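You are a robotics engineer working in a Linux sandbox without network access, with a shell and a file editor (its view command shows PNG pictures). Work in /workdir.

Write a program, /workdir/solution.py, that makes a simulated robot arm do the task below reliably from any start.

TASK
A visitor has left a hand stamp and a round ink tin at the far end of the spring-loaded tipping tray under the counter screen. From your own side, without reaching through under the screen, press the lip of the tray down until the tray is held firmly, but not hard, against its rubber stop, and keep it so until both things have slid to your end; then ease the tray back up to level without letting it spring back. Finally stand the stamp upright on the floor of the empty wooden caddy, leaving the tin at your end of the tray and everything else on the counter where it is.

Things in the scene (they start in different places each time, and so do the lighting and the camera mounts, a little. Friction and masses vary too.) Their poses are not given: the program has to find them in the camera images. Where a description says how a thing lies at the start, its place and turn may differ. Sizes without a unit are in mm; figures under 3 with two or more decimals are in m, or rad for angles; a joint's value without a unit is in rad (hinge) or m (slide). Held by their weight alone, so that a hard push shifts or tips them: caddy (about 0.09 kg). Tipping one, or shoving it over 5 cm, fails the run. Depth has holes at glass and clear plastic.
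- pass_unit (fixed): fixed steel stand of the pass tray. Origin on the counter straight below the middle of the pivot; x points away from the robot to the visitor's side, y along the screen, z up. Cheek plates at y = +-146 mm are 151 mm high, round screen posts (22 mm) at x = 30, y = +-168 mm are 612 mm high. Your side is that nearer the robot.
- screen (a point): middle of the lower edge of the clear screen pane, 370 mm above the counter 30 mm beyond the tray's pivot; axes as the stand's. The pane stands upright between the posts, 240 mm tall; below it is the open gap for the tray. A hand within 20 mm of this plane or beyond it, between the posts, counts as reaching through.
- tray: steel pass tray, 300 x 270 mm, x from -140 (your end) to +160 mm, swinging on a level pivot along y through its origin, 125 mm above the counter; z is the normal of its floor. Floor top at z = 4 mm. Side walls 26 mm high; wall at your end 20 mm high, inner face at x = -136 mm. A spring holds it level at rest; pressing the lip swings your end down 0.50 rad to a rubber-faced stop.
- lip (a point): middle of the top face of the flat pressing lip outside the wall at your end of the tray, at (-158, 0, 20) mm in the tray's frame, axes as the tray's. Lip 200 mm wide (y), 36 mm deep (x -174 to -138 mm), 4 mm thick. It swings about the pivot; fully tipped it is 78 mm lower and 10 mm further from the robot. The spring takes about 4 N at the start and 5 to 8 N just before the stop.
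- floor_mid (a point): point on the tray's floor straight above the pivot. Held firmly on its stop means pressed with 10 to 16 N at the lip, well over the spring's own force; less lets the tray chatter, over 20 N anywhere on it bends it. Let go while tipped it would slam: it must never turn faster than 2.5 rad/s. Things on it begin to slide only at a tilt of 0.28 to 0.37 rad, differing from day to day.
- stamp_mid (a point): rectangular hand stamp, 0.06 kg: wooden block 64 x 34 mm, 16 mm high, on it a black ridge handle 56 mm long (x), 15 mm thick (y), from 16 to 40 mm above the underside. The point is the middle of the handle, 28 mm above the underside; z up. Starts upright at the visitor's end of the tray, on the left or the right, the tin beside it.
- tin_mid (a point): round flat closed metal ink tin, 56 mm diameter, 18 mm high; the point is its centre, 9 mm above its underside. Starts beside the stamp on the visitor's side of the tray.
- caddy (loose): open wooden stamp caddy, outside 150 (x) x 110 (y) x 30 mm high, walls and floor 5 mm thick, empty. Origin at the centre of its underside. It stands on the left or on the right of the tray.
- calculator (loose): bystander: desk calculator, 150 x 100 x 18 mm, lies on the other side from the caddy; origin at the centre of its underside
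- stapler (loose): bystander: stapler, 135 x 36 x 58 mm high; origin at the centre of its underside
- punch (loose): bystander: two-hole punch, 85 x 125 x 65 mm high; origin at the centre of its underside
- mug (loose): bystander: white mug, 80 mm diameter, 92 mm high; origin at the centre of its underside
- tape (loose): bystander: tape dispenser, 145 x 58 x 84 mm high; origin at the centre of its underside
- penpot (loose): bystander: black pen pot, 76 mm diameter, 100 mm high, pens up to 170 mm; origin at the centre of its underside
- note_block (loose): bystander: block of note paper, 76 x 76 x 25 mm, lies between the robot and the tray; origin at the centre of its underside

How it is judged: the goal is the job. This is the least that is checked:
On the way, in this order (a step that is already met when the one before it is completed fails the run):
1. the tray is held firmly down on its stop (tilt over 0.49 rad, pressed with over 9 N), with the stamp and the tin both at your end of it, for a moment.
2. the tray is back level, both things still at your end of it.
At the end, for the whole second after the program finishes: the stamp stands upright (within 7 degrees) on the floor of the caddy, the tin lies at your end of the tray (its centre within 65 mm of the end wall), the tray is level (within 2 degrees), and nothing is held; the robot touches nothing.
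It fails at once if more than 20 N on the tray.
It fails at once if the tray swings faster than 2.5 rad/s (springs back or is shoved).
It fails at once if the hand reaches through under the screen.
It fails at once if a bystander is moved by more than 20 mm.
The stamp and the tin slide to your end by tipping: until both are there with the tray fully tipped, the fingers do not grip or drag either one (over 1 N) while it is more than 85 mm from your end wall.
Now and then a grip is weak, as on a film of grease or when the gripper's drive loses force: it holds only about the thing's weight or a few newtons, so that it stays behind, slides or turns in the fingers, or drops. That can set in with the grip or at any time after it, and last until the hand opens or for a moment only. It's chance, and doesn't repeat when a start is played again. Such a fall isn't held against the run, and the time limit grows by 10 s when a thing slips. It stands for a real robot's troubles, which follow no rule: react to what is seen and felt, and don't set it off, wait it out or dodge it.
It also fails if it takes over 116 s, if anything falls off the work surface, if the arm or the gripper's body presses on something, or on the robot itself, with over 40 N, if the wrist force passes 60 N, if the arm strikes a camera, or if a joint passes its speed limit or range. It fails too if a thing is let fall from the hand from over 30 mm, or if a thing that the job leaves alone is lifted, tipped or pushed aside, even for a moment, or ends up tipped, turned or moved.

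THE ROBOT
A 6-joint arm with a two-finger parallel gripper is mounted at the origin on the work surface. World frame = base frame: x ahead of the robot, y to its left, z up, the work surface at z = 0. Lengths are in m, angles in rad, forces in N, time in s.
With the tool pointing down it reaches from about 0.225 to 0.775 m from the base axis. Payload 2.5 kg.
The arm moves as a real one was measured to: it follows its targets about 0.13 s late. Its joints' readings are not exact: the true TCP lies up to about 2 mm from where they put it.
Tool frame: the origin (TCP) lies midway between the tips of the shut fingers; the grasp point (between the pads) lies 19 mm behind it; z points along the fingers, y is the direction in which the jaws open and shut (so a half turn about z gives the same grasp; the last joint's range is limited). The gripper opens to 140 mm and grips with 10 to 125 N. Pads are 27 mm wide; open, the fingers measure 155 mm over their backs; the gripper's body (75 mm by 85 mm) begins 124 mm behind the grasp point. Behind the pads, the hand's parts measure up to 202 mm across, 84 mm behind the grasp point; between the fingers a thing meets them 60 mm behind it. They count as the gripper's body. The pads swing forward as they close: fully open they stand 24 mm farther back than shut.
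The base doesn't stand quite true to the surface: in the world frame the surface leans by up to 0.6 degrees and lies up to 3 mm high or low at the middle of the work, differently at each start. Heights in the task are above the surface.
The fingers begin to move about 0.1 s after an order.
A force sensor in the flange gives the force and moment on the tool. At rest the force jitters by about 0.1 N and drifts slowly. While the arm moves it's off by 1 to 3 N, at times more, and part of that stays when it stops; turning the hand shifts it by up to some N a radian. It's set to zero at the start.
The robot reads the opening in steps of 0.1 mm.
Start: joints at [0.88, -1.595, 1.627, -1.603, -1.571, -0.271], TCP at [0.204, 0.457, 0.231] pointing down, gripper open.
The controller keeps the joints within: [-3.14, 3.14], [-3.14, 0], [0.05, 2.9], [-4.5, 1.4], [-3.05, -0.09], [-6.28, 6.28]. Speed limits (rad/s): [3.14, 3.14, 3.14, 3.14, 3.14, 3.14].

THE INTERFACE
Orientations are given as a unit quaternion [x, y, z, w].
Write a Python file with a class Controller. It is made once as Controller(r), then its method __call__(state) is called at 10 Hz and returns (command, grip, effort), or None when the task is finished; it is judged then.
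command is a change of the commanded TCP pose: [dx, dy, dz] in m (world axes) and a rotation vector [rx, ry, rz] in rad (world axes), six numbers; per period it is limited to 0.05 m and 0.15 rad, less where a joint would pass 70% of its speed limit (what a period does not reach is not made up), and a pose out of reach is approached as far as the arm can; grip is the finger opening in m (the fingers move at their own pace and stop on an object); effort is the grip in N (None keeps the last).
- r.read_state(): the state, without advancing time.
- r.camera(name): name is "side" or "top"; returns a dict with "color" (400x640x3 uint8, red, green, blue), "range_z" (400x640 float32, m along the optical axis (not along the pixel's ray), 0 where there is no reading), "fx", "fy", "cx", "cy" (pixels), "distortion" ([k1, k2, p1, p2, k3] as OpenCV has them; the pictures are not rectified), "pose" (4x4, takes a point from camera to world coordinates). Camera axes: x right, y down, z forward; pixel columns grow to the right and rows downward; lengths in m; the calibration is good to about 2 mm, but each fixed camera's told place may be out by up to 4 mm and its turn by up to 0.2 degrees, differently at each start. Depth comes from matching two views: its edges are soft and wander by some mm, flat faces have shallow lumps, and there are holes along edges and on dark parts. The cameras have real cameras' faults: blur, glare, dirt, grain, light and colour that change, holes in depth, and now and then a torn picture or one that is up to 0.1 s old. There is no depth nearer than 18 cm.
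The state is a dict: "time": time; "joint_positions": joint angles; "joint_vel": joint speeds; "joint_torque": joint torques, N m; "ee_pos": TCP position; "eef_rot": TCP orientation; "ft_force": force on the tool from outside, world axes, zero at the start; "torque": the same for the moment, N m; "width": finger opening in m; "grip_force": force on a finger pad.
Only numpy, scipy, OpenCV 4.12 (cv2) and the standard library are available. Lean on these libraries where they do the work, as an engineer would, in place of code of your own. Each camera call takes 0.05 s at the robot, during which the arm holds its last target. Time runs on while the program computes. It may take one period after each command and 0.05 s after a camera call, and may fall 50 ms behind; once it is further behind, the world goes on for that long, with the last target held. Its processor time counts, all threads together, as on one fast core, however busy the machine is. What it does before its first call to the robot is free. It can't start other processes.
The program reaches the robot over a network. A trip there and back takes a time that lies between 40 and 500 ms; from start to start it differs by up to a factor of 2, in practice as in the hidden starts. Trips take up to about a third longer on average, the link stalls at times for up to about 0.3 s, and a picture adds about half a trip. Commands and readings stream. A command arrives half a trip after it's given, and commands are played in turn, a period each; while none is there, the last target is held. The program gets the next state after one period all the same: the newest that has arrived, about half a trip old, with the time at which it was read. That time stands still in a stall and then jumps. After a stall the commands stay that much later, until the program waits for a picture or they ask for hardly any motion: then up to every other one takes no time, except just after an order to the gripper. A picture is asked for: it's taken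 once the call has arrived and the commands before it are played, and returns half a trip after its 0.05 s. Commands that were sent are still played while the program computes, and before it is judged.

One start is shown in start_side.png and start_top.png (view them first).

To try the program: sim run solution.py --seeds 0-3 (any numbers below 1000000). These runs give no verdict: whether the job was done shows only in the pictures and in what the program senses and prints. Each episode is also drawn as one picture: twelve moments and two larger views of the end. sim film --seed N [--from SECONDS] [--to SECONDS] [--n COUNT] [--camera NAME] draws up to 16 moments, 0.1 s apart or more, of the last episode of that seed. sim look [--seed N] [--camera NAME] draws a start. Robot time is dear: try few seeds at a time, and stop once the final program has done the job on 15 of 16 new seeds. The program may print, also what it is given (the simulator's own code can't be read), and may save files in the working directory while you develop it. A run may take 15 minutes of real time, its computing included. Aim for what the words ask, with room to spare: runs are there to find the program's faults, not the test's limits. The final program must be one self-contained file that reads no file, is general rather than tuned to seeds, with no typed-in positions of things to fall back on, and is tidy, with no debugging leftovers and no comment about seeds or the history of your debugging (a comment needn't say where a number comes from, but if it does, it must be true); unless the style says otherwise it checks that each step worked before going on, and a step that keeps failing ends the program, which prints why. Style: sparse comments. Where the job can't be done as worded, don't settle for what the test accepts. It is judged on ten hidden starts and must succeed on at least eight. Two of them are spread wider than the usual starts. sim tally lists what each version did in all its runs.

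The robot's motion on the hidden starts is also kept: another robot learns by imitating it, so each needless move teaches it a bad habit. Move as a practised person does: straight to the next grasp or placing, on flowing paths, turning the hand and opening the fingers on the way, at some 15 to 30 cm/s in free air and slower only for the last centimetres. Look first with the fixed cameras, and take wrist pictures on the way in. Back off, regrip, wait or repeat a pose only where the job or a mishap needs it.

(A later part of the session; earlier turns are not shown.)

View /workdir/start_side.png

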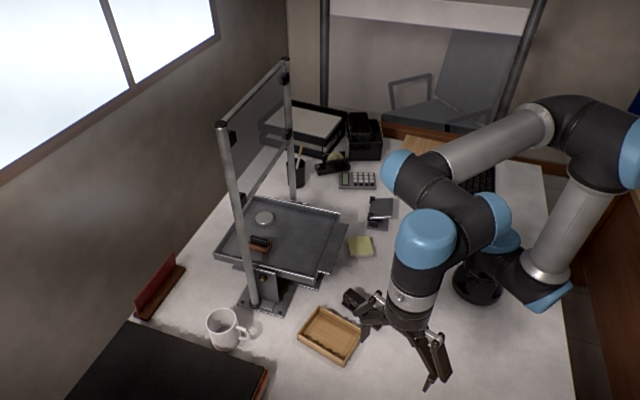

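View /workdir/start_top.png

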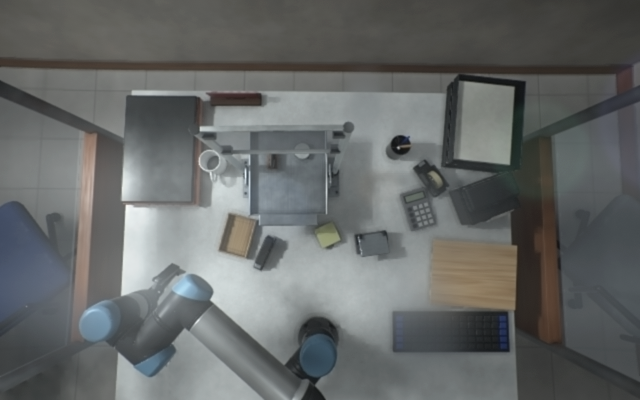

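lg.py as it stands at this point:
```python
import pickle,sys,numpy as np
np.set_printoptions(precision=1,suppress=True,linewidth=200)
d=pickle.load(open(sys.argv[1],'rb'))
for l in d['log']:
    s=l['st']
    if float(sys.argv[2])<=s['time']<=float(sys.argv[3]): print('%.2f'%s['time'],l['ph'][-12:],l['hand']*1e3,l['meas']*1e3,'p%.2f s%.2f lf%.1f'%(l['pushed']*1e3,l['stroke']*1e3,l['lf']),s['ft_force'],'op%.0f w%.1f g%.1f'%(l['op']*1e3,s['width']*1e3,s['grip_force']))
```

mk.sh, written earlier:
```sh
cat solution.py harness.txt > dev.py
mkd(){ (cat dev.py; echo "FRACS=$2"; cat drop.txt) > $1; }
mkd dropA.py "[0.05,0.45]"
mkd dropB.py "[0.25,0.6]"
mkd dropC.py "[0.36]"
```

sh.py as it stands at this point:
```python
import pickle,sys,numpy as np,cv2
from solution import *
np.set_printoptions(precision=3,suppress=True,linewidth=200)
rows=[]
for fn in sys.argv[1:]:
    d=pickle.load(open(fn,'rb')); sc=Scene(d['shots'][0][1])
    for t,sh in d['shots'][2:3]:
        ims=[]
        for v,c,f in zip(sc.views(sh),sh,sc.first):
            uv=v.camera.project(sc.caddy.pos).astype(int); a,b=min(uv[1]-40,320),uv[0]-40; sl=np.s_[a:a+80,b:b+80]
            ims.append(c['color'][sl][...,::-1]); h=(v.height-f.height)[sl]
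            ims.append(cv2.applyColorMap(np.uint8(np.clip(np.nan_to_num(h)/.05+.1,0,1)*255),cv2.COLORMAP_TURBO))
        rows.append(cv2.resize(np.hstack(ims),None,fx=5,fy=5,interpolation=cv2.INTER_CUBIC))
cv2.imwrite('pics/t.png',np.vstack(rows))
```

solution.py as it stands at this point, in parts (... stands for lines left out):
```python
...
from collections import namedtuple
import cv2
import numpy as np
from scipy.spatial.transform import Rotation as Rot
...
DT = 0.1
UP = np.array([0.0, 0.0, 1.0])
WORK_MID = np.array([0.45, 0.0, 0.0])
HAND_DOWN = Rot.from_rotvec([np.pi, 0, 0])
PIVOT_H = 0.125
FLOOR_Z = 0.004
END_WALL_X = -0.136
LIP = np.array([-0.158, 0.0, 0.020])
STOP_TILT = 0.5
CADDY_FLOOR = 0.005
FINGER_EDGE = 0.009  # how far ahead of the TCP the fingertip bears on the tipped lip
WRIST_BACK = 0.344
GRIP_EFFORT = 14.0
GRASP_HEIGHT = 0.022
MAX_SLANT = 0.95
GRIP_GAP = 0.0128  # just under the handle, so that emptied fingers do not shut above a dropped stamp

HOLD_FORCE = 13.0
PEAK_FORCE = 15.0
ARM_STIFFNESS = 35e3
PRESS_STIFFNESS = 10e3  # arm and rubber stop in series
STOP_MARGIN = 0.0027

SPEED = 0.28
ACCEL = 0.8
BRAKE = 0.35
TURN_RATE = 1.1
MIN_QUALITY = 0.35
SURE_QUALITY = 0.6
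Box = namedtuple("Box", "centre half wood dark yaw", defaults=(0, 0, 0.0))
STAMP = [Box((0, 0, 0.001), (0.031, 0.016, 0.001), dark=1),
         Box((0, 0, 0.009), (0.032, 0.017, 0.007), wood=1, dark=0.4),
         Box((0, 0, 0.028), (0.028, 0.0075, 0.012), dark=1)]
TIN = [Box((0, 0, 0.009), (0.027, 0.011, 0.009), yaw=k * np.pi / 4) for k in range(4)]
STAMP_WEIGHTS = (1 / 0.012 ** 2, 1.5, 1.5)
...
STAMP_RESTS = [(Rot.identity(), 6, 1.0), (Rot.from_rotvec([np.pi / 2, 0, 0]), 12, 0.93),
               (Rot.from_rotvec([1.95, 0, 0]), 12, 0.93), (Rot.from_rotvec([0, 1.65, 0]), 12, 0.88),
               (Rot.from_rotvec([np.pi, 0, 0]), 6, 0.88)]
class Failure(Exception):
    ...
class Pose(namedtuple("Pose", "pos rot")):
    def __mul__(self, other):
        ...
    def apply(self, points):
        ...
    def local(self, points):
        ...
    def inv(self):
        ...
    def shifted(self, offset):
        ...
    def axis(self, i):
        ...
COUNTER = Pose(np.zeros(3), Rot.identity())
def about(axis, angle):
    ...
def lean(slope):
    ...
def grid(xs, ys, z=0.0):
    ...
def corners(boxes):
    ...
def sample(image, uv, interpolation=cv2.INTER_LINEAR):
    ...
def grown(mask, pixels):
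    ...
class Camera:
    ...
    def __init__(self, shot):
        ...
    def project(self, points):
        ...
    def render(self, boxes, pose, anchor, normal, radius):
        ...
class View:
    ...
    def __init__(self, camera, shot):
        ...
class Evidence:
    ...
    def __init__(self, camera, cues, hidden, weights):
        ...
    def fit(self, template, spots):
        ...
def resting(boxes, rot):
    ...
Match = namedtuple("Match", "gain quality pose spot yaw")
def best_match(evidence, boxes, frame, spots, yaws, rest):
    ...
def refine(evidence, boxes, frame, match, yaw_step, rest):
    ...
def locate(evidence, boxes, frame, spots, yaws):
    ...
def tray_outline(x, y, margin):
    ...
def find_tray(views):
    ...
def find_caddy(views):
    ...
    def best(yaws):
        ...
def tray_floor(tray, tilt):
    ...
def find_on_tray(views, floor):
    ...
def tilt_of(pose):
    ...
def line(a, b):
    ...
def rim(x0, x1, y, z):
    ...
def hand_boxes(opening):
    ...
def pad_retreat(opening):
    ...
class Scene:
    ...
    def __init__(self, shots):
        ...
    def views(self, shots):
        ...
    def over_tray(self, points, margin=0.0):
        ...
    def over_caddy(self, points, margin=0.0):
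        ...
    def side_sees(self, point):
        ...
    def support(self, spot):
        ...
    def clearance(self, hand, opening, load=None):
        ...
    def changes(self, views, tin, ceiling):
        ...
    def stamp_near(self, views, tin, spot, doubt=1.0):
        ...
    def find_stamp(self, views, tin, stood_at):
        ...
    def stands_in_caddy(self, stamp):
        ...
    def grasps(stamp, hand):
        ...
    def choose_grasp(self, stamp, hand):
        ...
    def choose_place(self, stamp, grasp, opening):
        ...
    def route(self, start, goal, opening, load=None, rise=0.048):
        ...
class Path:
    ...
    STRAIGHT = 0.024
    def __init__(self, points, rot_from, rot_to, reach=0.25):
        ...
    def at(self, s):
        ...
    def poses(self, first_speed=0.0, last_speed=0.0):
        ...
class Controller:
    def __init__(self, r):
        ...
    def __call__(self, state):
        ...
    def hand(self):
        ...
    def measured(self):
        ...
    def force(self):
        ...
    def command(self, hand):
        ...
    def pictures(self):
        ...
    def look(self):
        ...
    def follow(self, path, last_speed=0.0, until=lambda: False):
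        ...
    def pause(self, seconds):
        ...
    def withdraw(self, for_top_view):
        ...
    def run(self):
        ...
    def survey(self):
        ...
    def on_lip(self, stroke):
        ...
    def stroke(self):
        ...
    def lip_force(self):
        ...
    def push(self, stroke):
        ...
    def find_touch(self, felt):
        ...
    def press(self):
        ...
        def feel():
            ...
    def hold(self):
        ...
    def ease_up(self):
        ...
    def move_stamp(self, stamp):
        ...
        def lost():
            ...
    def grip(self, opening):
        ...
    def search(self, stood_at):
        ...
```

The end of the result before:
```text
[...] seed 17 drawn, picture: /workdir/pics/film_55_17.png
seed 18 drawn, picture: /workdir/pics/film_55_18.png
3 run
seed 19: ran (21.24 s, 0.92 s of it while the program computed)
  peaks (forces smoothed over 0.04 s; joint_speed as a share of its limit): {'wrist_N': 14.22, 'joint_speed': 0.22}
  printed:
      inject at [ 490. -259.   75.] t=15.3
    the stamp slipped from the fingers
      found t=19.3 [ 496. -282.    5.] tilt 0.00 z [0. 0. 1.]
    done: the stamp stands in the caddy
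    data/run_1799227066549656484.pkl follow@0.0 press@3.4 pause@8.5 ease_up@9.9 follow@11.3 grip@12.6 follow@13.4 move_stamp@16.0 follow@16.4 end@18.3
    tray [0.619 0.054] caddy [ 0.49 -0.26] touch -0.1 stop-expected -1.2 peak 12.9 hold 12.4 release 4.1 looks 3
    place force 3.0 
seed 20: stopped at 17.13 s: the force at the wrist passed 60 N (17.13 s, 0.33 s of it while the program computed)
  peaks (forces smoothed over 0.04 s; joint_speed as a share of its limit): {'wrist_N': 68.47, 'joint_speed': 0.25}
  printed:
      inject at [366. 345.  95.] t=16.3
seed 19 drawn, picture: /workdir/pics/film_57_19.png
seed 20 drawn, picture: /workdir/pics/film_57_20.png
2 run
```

```bash
cd /workdir; sim film --seed 20 --from 16.3 --to 17.2 --n 9 --camera side; python3 lg.py data/run_1799227066549656484.pkl 15 17| sed 's/  */ /g'; python3 -c "
import cv2,glob
im=cv2.imread(sorted(glob.glob('pics/part_*_20.png'))[-1]);print(im.shape)
import numpy as np
t=[im[r*225+110:r*225+225,c*300+110:c*300+215] for r in range(3) for c in range(4) if im[r*225+110:r*225+225,c*300+110:c*300+215].shape==(115,105,3)][:8]
cv2.imwrite('pics/t.png',cv2.resize(np.vstack([np.hstack(t[:4]),np.hstack(t[4:8])]),None,fx=4,fy=4,interpolation=cv2.INTER_CUBIC))"
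```

View /workdir/pics/film_57_20.png

View /workdir/pics/t.png

```text
picture: /workdir/pics/part_2_20.png
15.03 ollow/follow [ 493.7 -222.8 153.8] [ 506.3 -100.2 197.4] p-6.30 s-89.53 lf0.8 [0.8 1.5 0.1] op13 w14.3 g14.7
15.12 ollow/follow [ 492.2 -237.8 135.8] [ 503.9 -122.6 195.2] p-6.30 s-87.11 lf0.7 [ 2.2 0.8 -0.9] op13 w14.3 g14.7
15.20 ollow/follow [ 491.2 -248.3 116.4] [ 502.1 -142.4 191.8] p-6.30 s-83.56 lf0.5 [-0.7 1.7 0.6] op13 w14.3 g14.7
15.30 ollow/follow [ 490.5 -255.4 94.7] [ 499.6 -167.3 185. ] p-6.30 s-75.63 lf-0.2 [-0. -0.9 -0.7] op13 w14.3 g14.7
15.30 ollow/follow [ 490.1 -258.7 75.3] [ 499.6 -167.3 185. ] p-6.30 s-75.63 lf-0.2 [-0. -0.9 -0.7] op13 w14.3 g14.7
15.30 ollow/follow [ 490. -259.9 59. ] [ 499.6 -167.3 185. ] p-6.30 s-75.63 lf-0.2 [-0. -0.9 -0.7] op13 w14.3 g14.7
15.61 ollow/follow [ 490. -260. 46.1] [ 493.2 -229.3 144.9] p-6.30 s-15.76 lf-1.6 [ 1.6 -2.3 -2.5] op13 w14.3 g14.7
15.70 ollow/follow [ 490. -260. 36.7] [ 492.1 -235.7 137.7] p-6.30 s-2.97 lf-0.4 [ 0.6 -1.4 -1.2] op13 w14.3 g14.7
15.82 ollow/follow [ 490. -260. 30.8] [ 492.3 -241. 130.3] p-6.30 s10.22 lf2.7 [ 1.9 -0.3 2.1] op13 w14.3 g14.7
15.92 ollow/follow [ 490. -260. 28.2] [ 491.5 -248.9 113.3] p-6.30 s41.08 lf1.0 [ 0.5 -0.9 0.3] op13 w14.3 g14.7
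16.03 move_stamp [ 490. -260. 27.5] [ 490.7 -255.8 89.9] p-6.30 s80.78 lf-0.5 [ 1.4 0.7 -0.8] op13 w17.1 g0.0
16.10 move_stamp [ 490. -260. 27.] [ 490.3 -257.9 77.3] p-6.30 s99.29 lf-0.2 [ 1.6 0. -0.3] op13 w17.3 g0.0
16.23 move_stamp [ 490. -260. 26.7] [ 490. -259.7 56.2] p-6.30 s125.71 lf-0.7 [ 0.8 -0.2 -1.5] op13 w13.1 g0.0
16.32 move_stamp [ 490. -260. 26.7] [ 490. -259.9 46.1] p-6.30 s136.40 lf0.1 [ 0.3 -0.5 -0.8] op13 w12.8 g0.0
16.42 ollow/follow [ 490. -260. 30.5] [ 489.9 -259.9 37. ] p-6.30 s144.95 lf0.5 [ 0.1 -0.7 -0.4] op37 w12.8 g0.0
16.50 ollow/follow [ 490. -260. 41.8] [ 490. -259.8 32.2] p-6.30 s149.21 lf0.6 [ 0.4 0.1 -0. ] op37 w12.8 g0.7
16.62 ollow/follow [ 490. -260. 60.6] [ 489.9 -259.9 28.6] p-6.30 s152.19 lf-0.1 [ 1. 0.1 -0.4] op37 w12.8 g0.3
16.72 ollow/follow [ 490. -260. 86.4] [ 490. -259.9 27.6] p-6.30 s152.99 lf0.1 [ 0.8 -0.1 -0.3] op37 w12.8 g0.2
16.79 ollow/follow [ 490. -260. 113.5] [ 490. -259.9 27.2] p-6.30 s153.36 lf0.5 [0.5 0. 0.2] op37 w12.8 g0.2
16.93 ollow/follow [ 490. -260. 140.7] [ 489.9 -259.9 28.1] p-6.30 s152.53 lf-0.0 [ 0.9 0.4 -0.3] op37 w18.8 g0.1
(900, 1200, 3)
```

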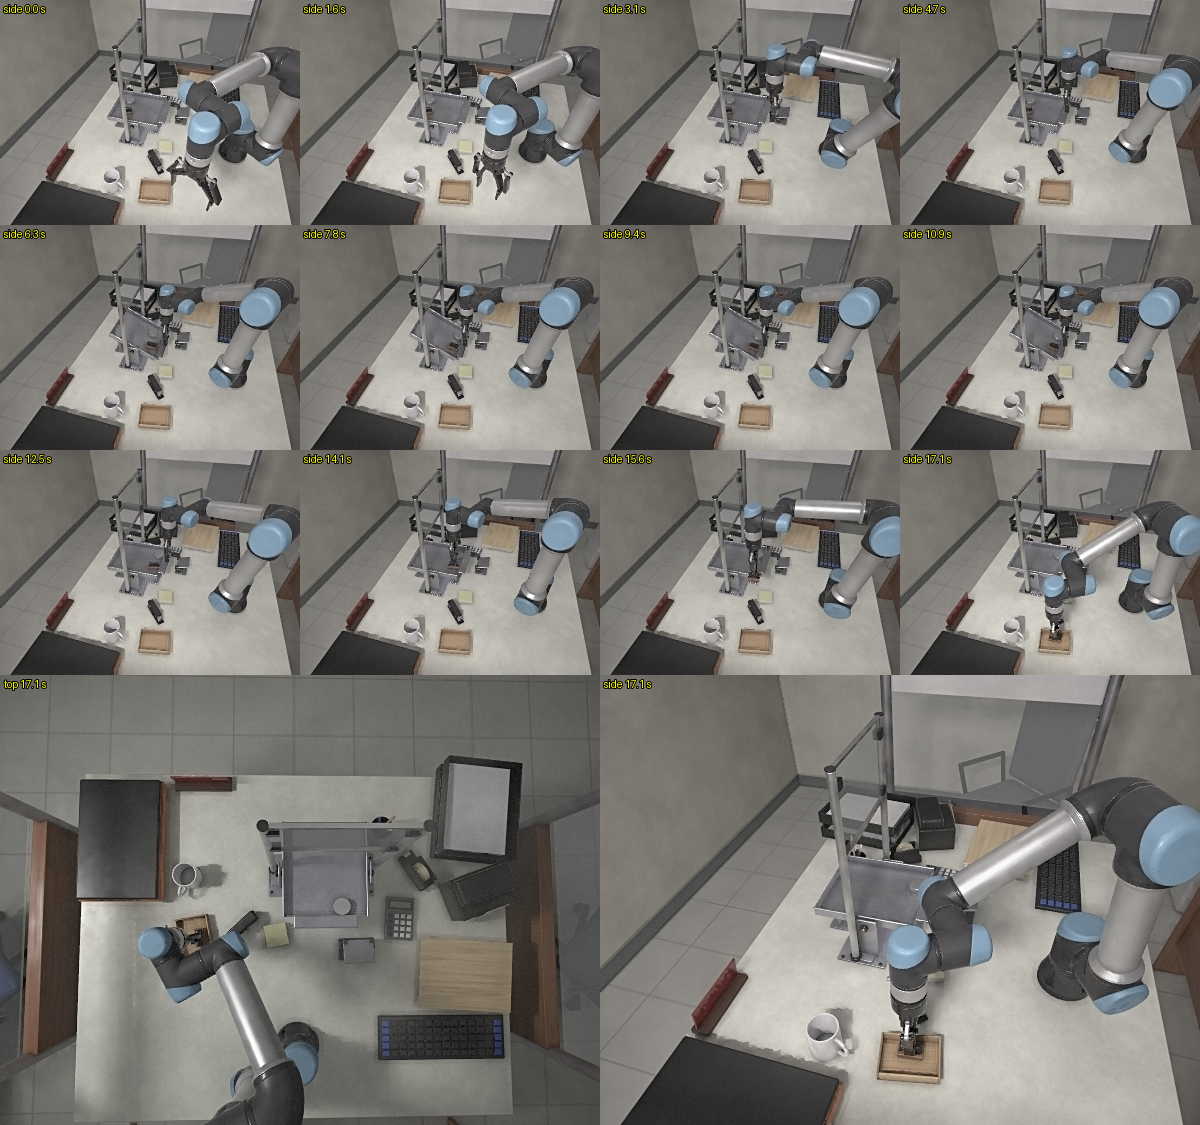

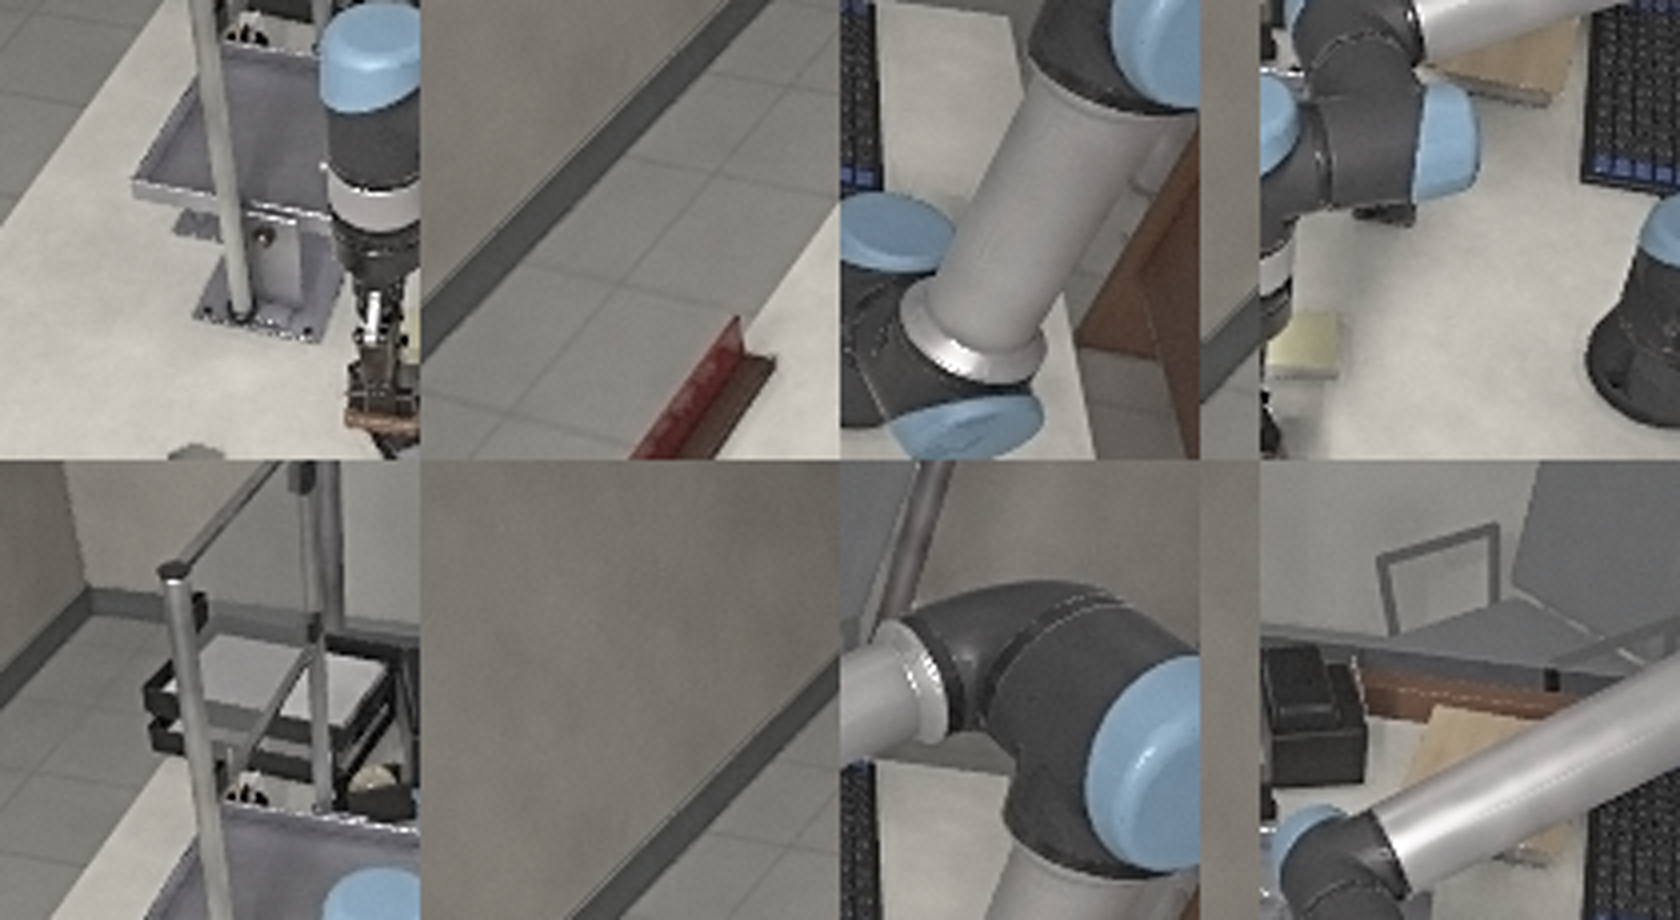

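```bash
cd /workdir; sed -i 's/STOP_MARGIN = 0.0027/STOP_MARGIN = 0.003/' solution.py; sed -i 's/\*1.0)\*HAND/*1.35)*HAND/; s/(.06 if INCADDY else .04)/(.085 if INCADDY else .055)/; s/min()>.06)/min()>.06 and not sc.over_tray(p,.05))/' lay.txt; sh mk.sh; mv data/run* old; sim run lay0.py --seeds 17-18;  sim run lay1.py --seeds 21-22
```

```text
seed 17: ran (31.05 s, 1.41 s of it while the program computed)
  peaks (forces smoothed over 0.04 s; joint_speed as a share of its limit): {'wrist_N': 14.09, 'joint_speed': 0.7}
  printed:
      lay 103 [ 0.42 -0.19  0.  ]
      found t=21.5 [ 446. -180.    0.] tilt 0.00 z [0. 0. 1.]
      found t=29.1 [ 426. -294.    5.] tilt 0.00 z [0. 0. 1.]
    done: the stamp stands in the caddy
    data/run_1799227143075591380.pkl follow@0.0 press@3.6 pause@10.5 ease_up@11.9 follow@13.3 grip@14.6 follow@15.4 pause@17.8 follow@18.4 follow@20.6 grip@24.2 follow@25.0 move_stamp@26.5 pause@26.9 follow@27.1 end@28.1
    tray [ 0.621 -0.006] caddy [ 0.43  -0.305] touch -1.8 stop-expected 1.9 peak 12.6 hold 12.2 release 3.1 looks 4
    place force 4.6 carry w [14.3, 14.3] g [14.7, 14.9] cpu [('press/follow', 0.28), ('hold/pause', 0.24), ('move_stamp/move_stamp/follow', 0.64), ('', 0.57)]
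seed 18: ran (29.17 s, 1.53 s of it while the program computed)
  peaks (forces smoothed over 0.04 s; joint_speed as a share of its limit): {'wrist_N': 13.86, 'joint_speed': 0.57}
  printed:
      lay 41 [0.303 0.061 0.   ]
      found t=19.4 [312.  62.   0.] tilt 0.00 z [0. 0. 1.]
      found t=27.2 [426. 401.   5.] tilt 0.00 z [0. 0. 1.]
    done: the stamp stands in the caddy
    data/run_1799227140372695356.pkl follow@0.0 press@3.4 pause@9.0 ease_up@10.2 follow@11.6 grip@12.9 follow@13.6 pause@16.0 follow@16.6 follow@18.6 grip@21.8 follow@22.5 move_stamp@24.8 pause@25.2 follow@25.4 end@26.4
    tray [0.593 0.001] caddy [0.43  0.395] touch -1.3 stop-expected 0.1 peak 13.1 hold 12.8 release 2.5 looks 4
    place force 5.0 carry w [14.3, 14.3] g [14.6, 14.8] cpu [('press/follow', 0.28), ('hold/pause', 0.21), ('move_stamp/move_stamp/follow', 0.68), ('', 0.68)]
seed 17 drawn, picture: /workdir/pics/film_59_17.png
seed 18 drawn, picture: /workdir/pics/film_59_18.png
2 run
seed 21: ran (25.45 s, 1.83 s of it while the program computed)
  peaks (forces smoothed over 0.04 s; joint_speed as a share of its limit): {'wrist_N': 13.83, 'joint_speed': 0.35}
  printed:
      lay 4999 [0.45 0.36 0.  ]
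      found t=23.4 [465. 374.   5.] tilt 0.00 z [0. 0. 1.]
    done: the stamp stands in the caddy
    data/run_1799227179798338936.pkl follow@0.0 press@3.5 pause@10.5 ease_up@12.1 follow@13.5 grip@14.8 follow@15.6 pause@19.5 follow@20.1 end@22.2
    tray [0.634 0.069] caddy [0.45 0.36] touch -1.6 stop-expected 0.3 peak 12.0 hold 11.6 release 2.5 looks 3
    place force 2.5 carry w [14.3, 14.3] g [14.6, 14.9] cpu [('press/follow', 0.27), ('hold/pause', 0.22), ('move_stamp/follow', 1.05), ('', 0.67)]
seed 22: ran (23.62 s, 1.79 s of it while the program computed)
  peaks (forces smoothed over 0.04 s; joint_speed as a share of its limit): {'wrist_N': 14.34, 'joint_speed': 0.4}
  printed:
      lay 4999 [ 0.465 -0.345  0.   ]
      found t=21.7 [ 472. -350.    5.] tilt 0.00 z [0. 0. 1.]
    done: the stamp stands in the caddy
    data/run_1799227177942987709.pkl follow@0.0 press@3.6 pause@10.2 ease_up@11.3 follow@12.8 grip@14.0 follow@14.6 pause@18.2 follow@18.8 end@20.9
    tray [ 0.648 -0.041] caddy [ 0.465 -0.345] touch 0.1 stop-expected 2.3 peak 13.7 hold 12.7 release 2.6 looks 3
    place force 1.7 carry w [14.3, 14.3] g [14.6, 14.8] cpu [('press/follow', 0.28), ('hold/pause', 0.23), ('move_stamp/follow', 1.14), ('', 0.61)]
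seed 21 drawn, picture: /workdir/pics/film_61_21.png
seed 22 drawn, picture: /workdir/pics/film_61_22.png
2 run
```

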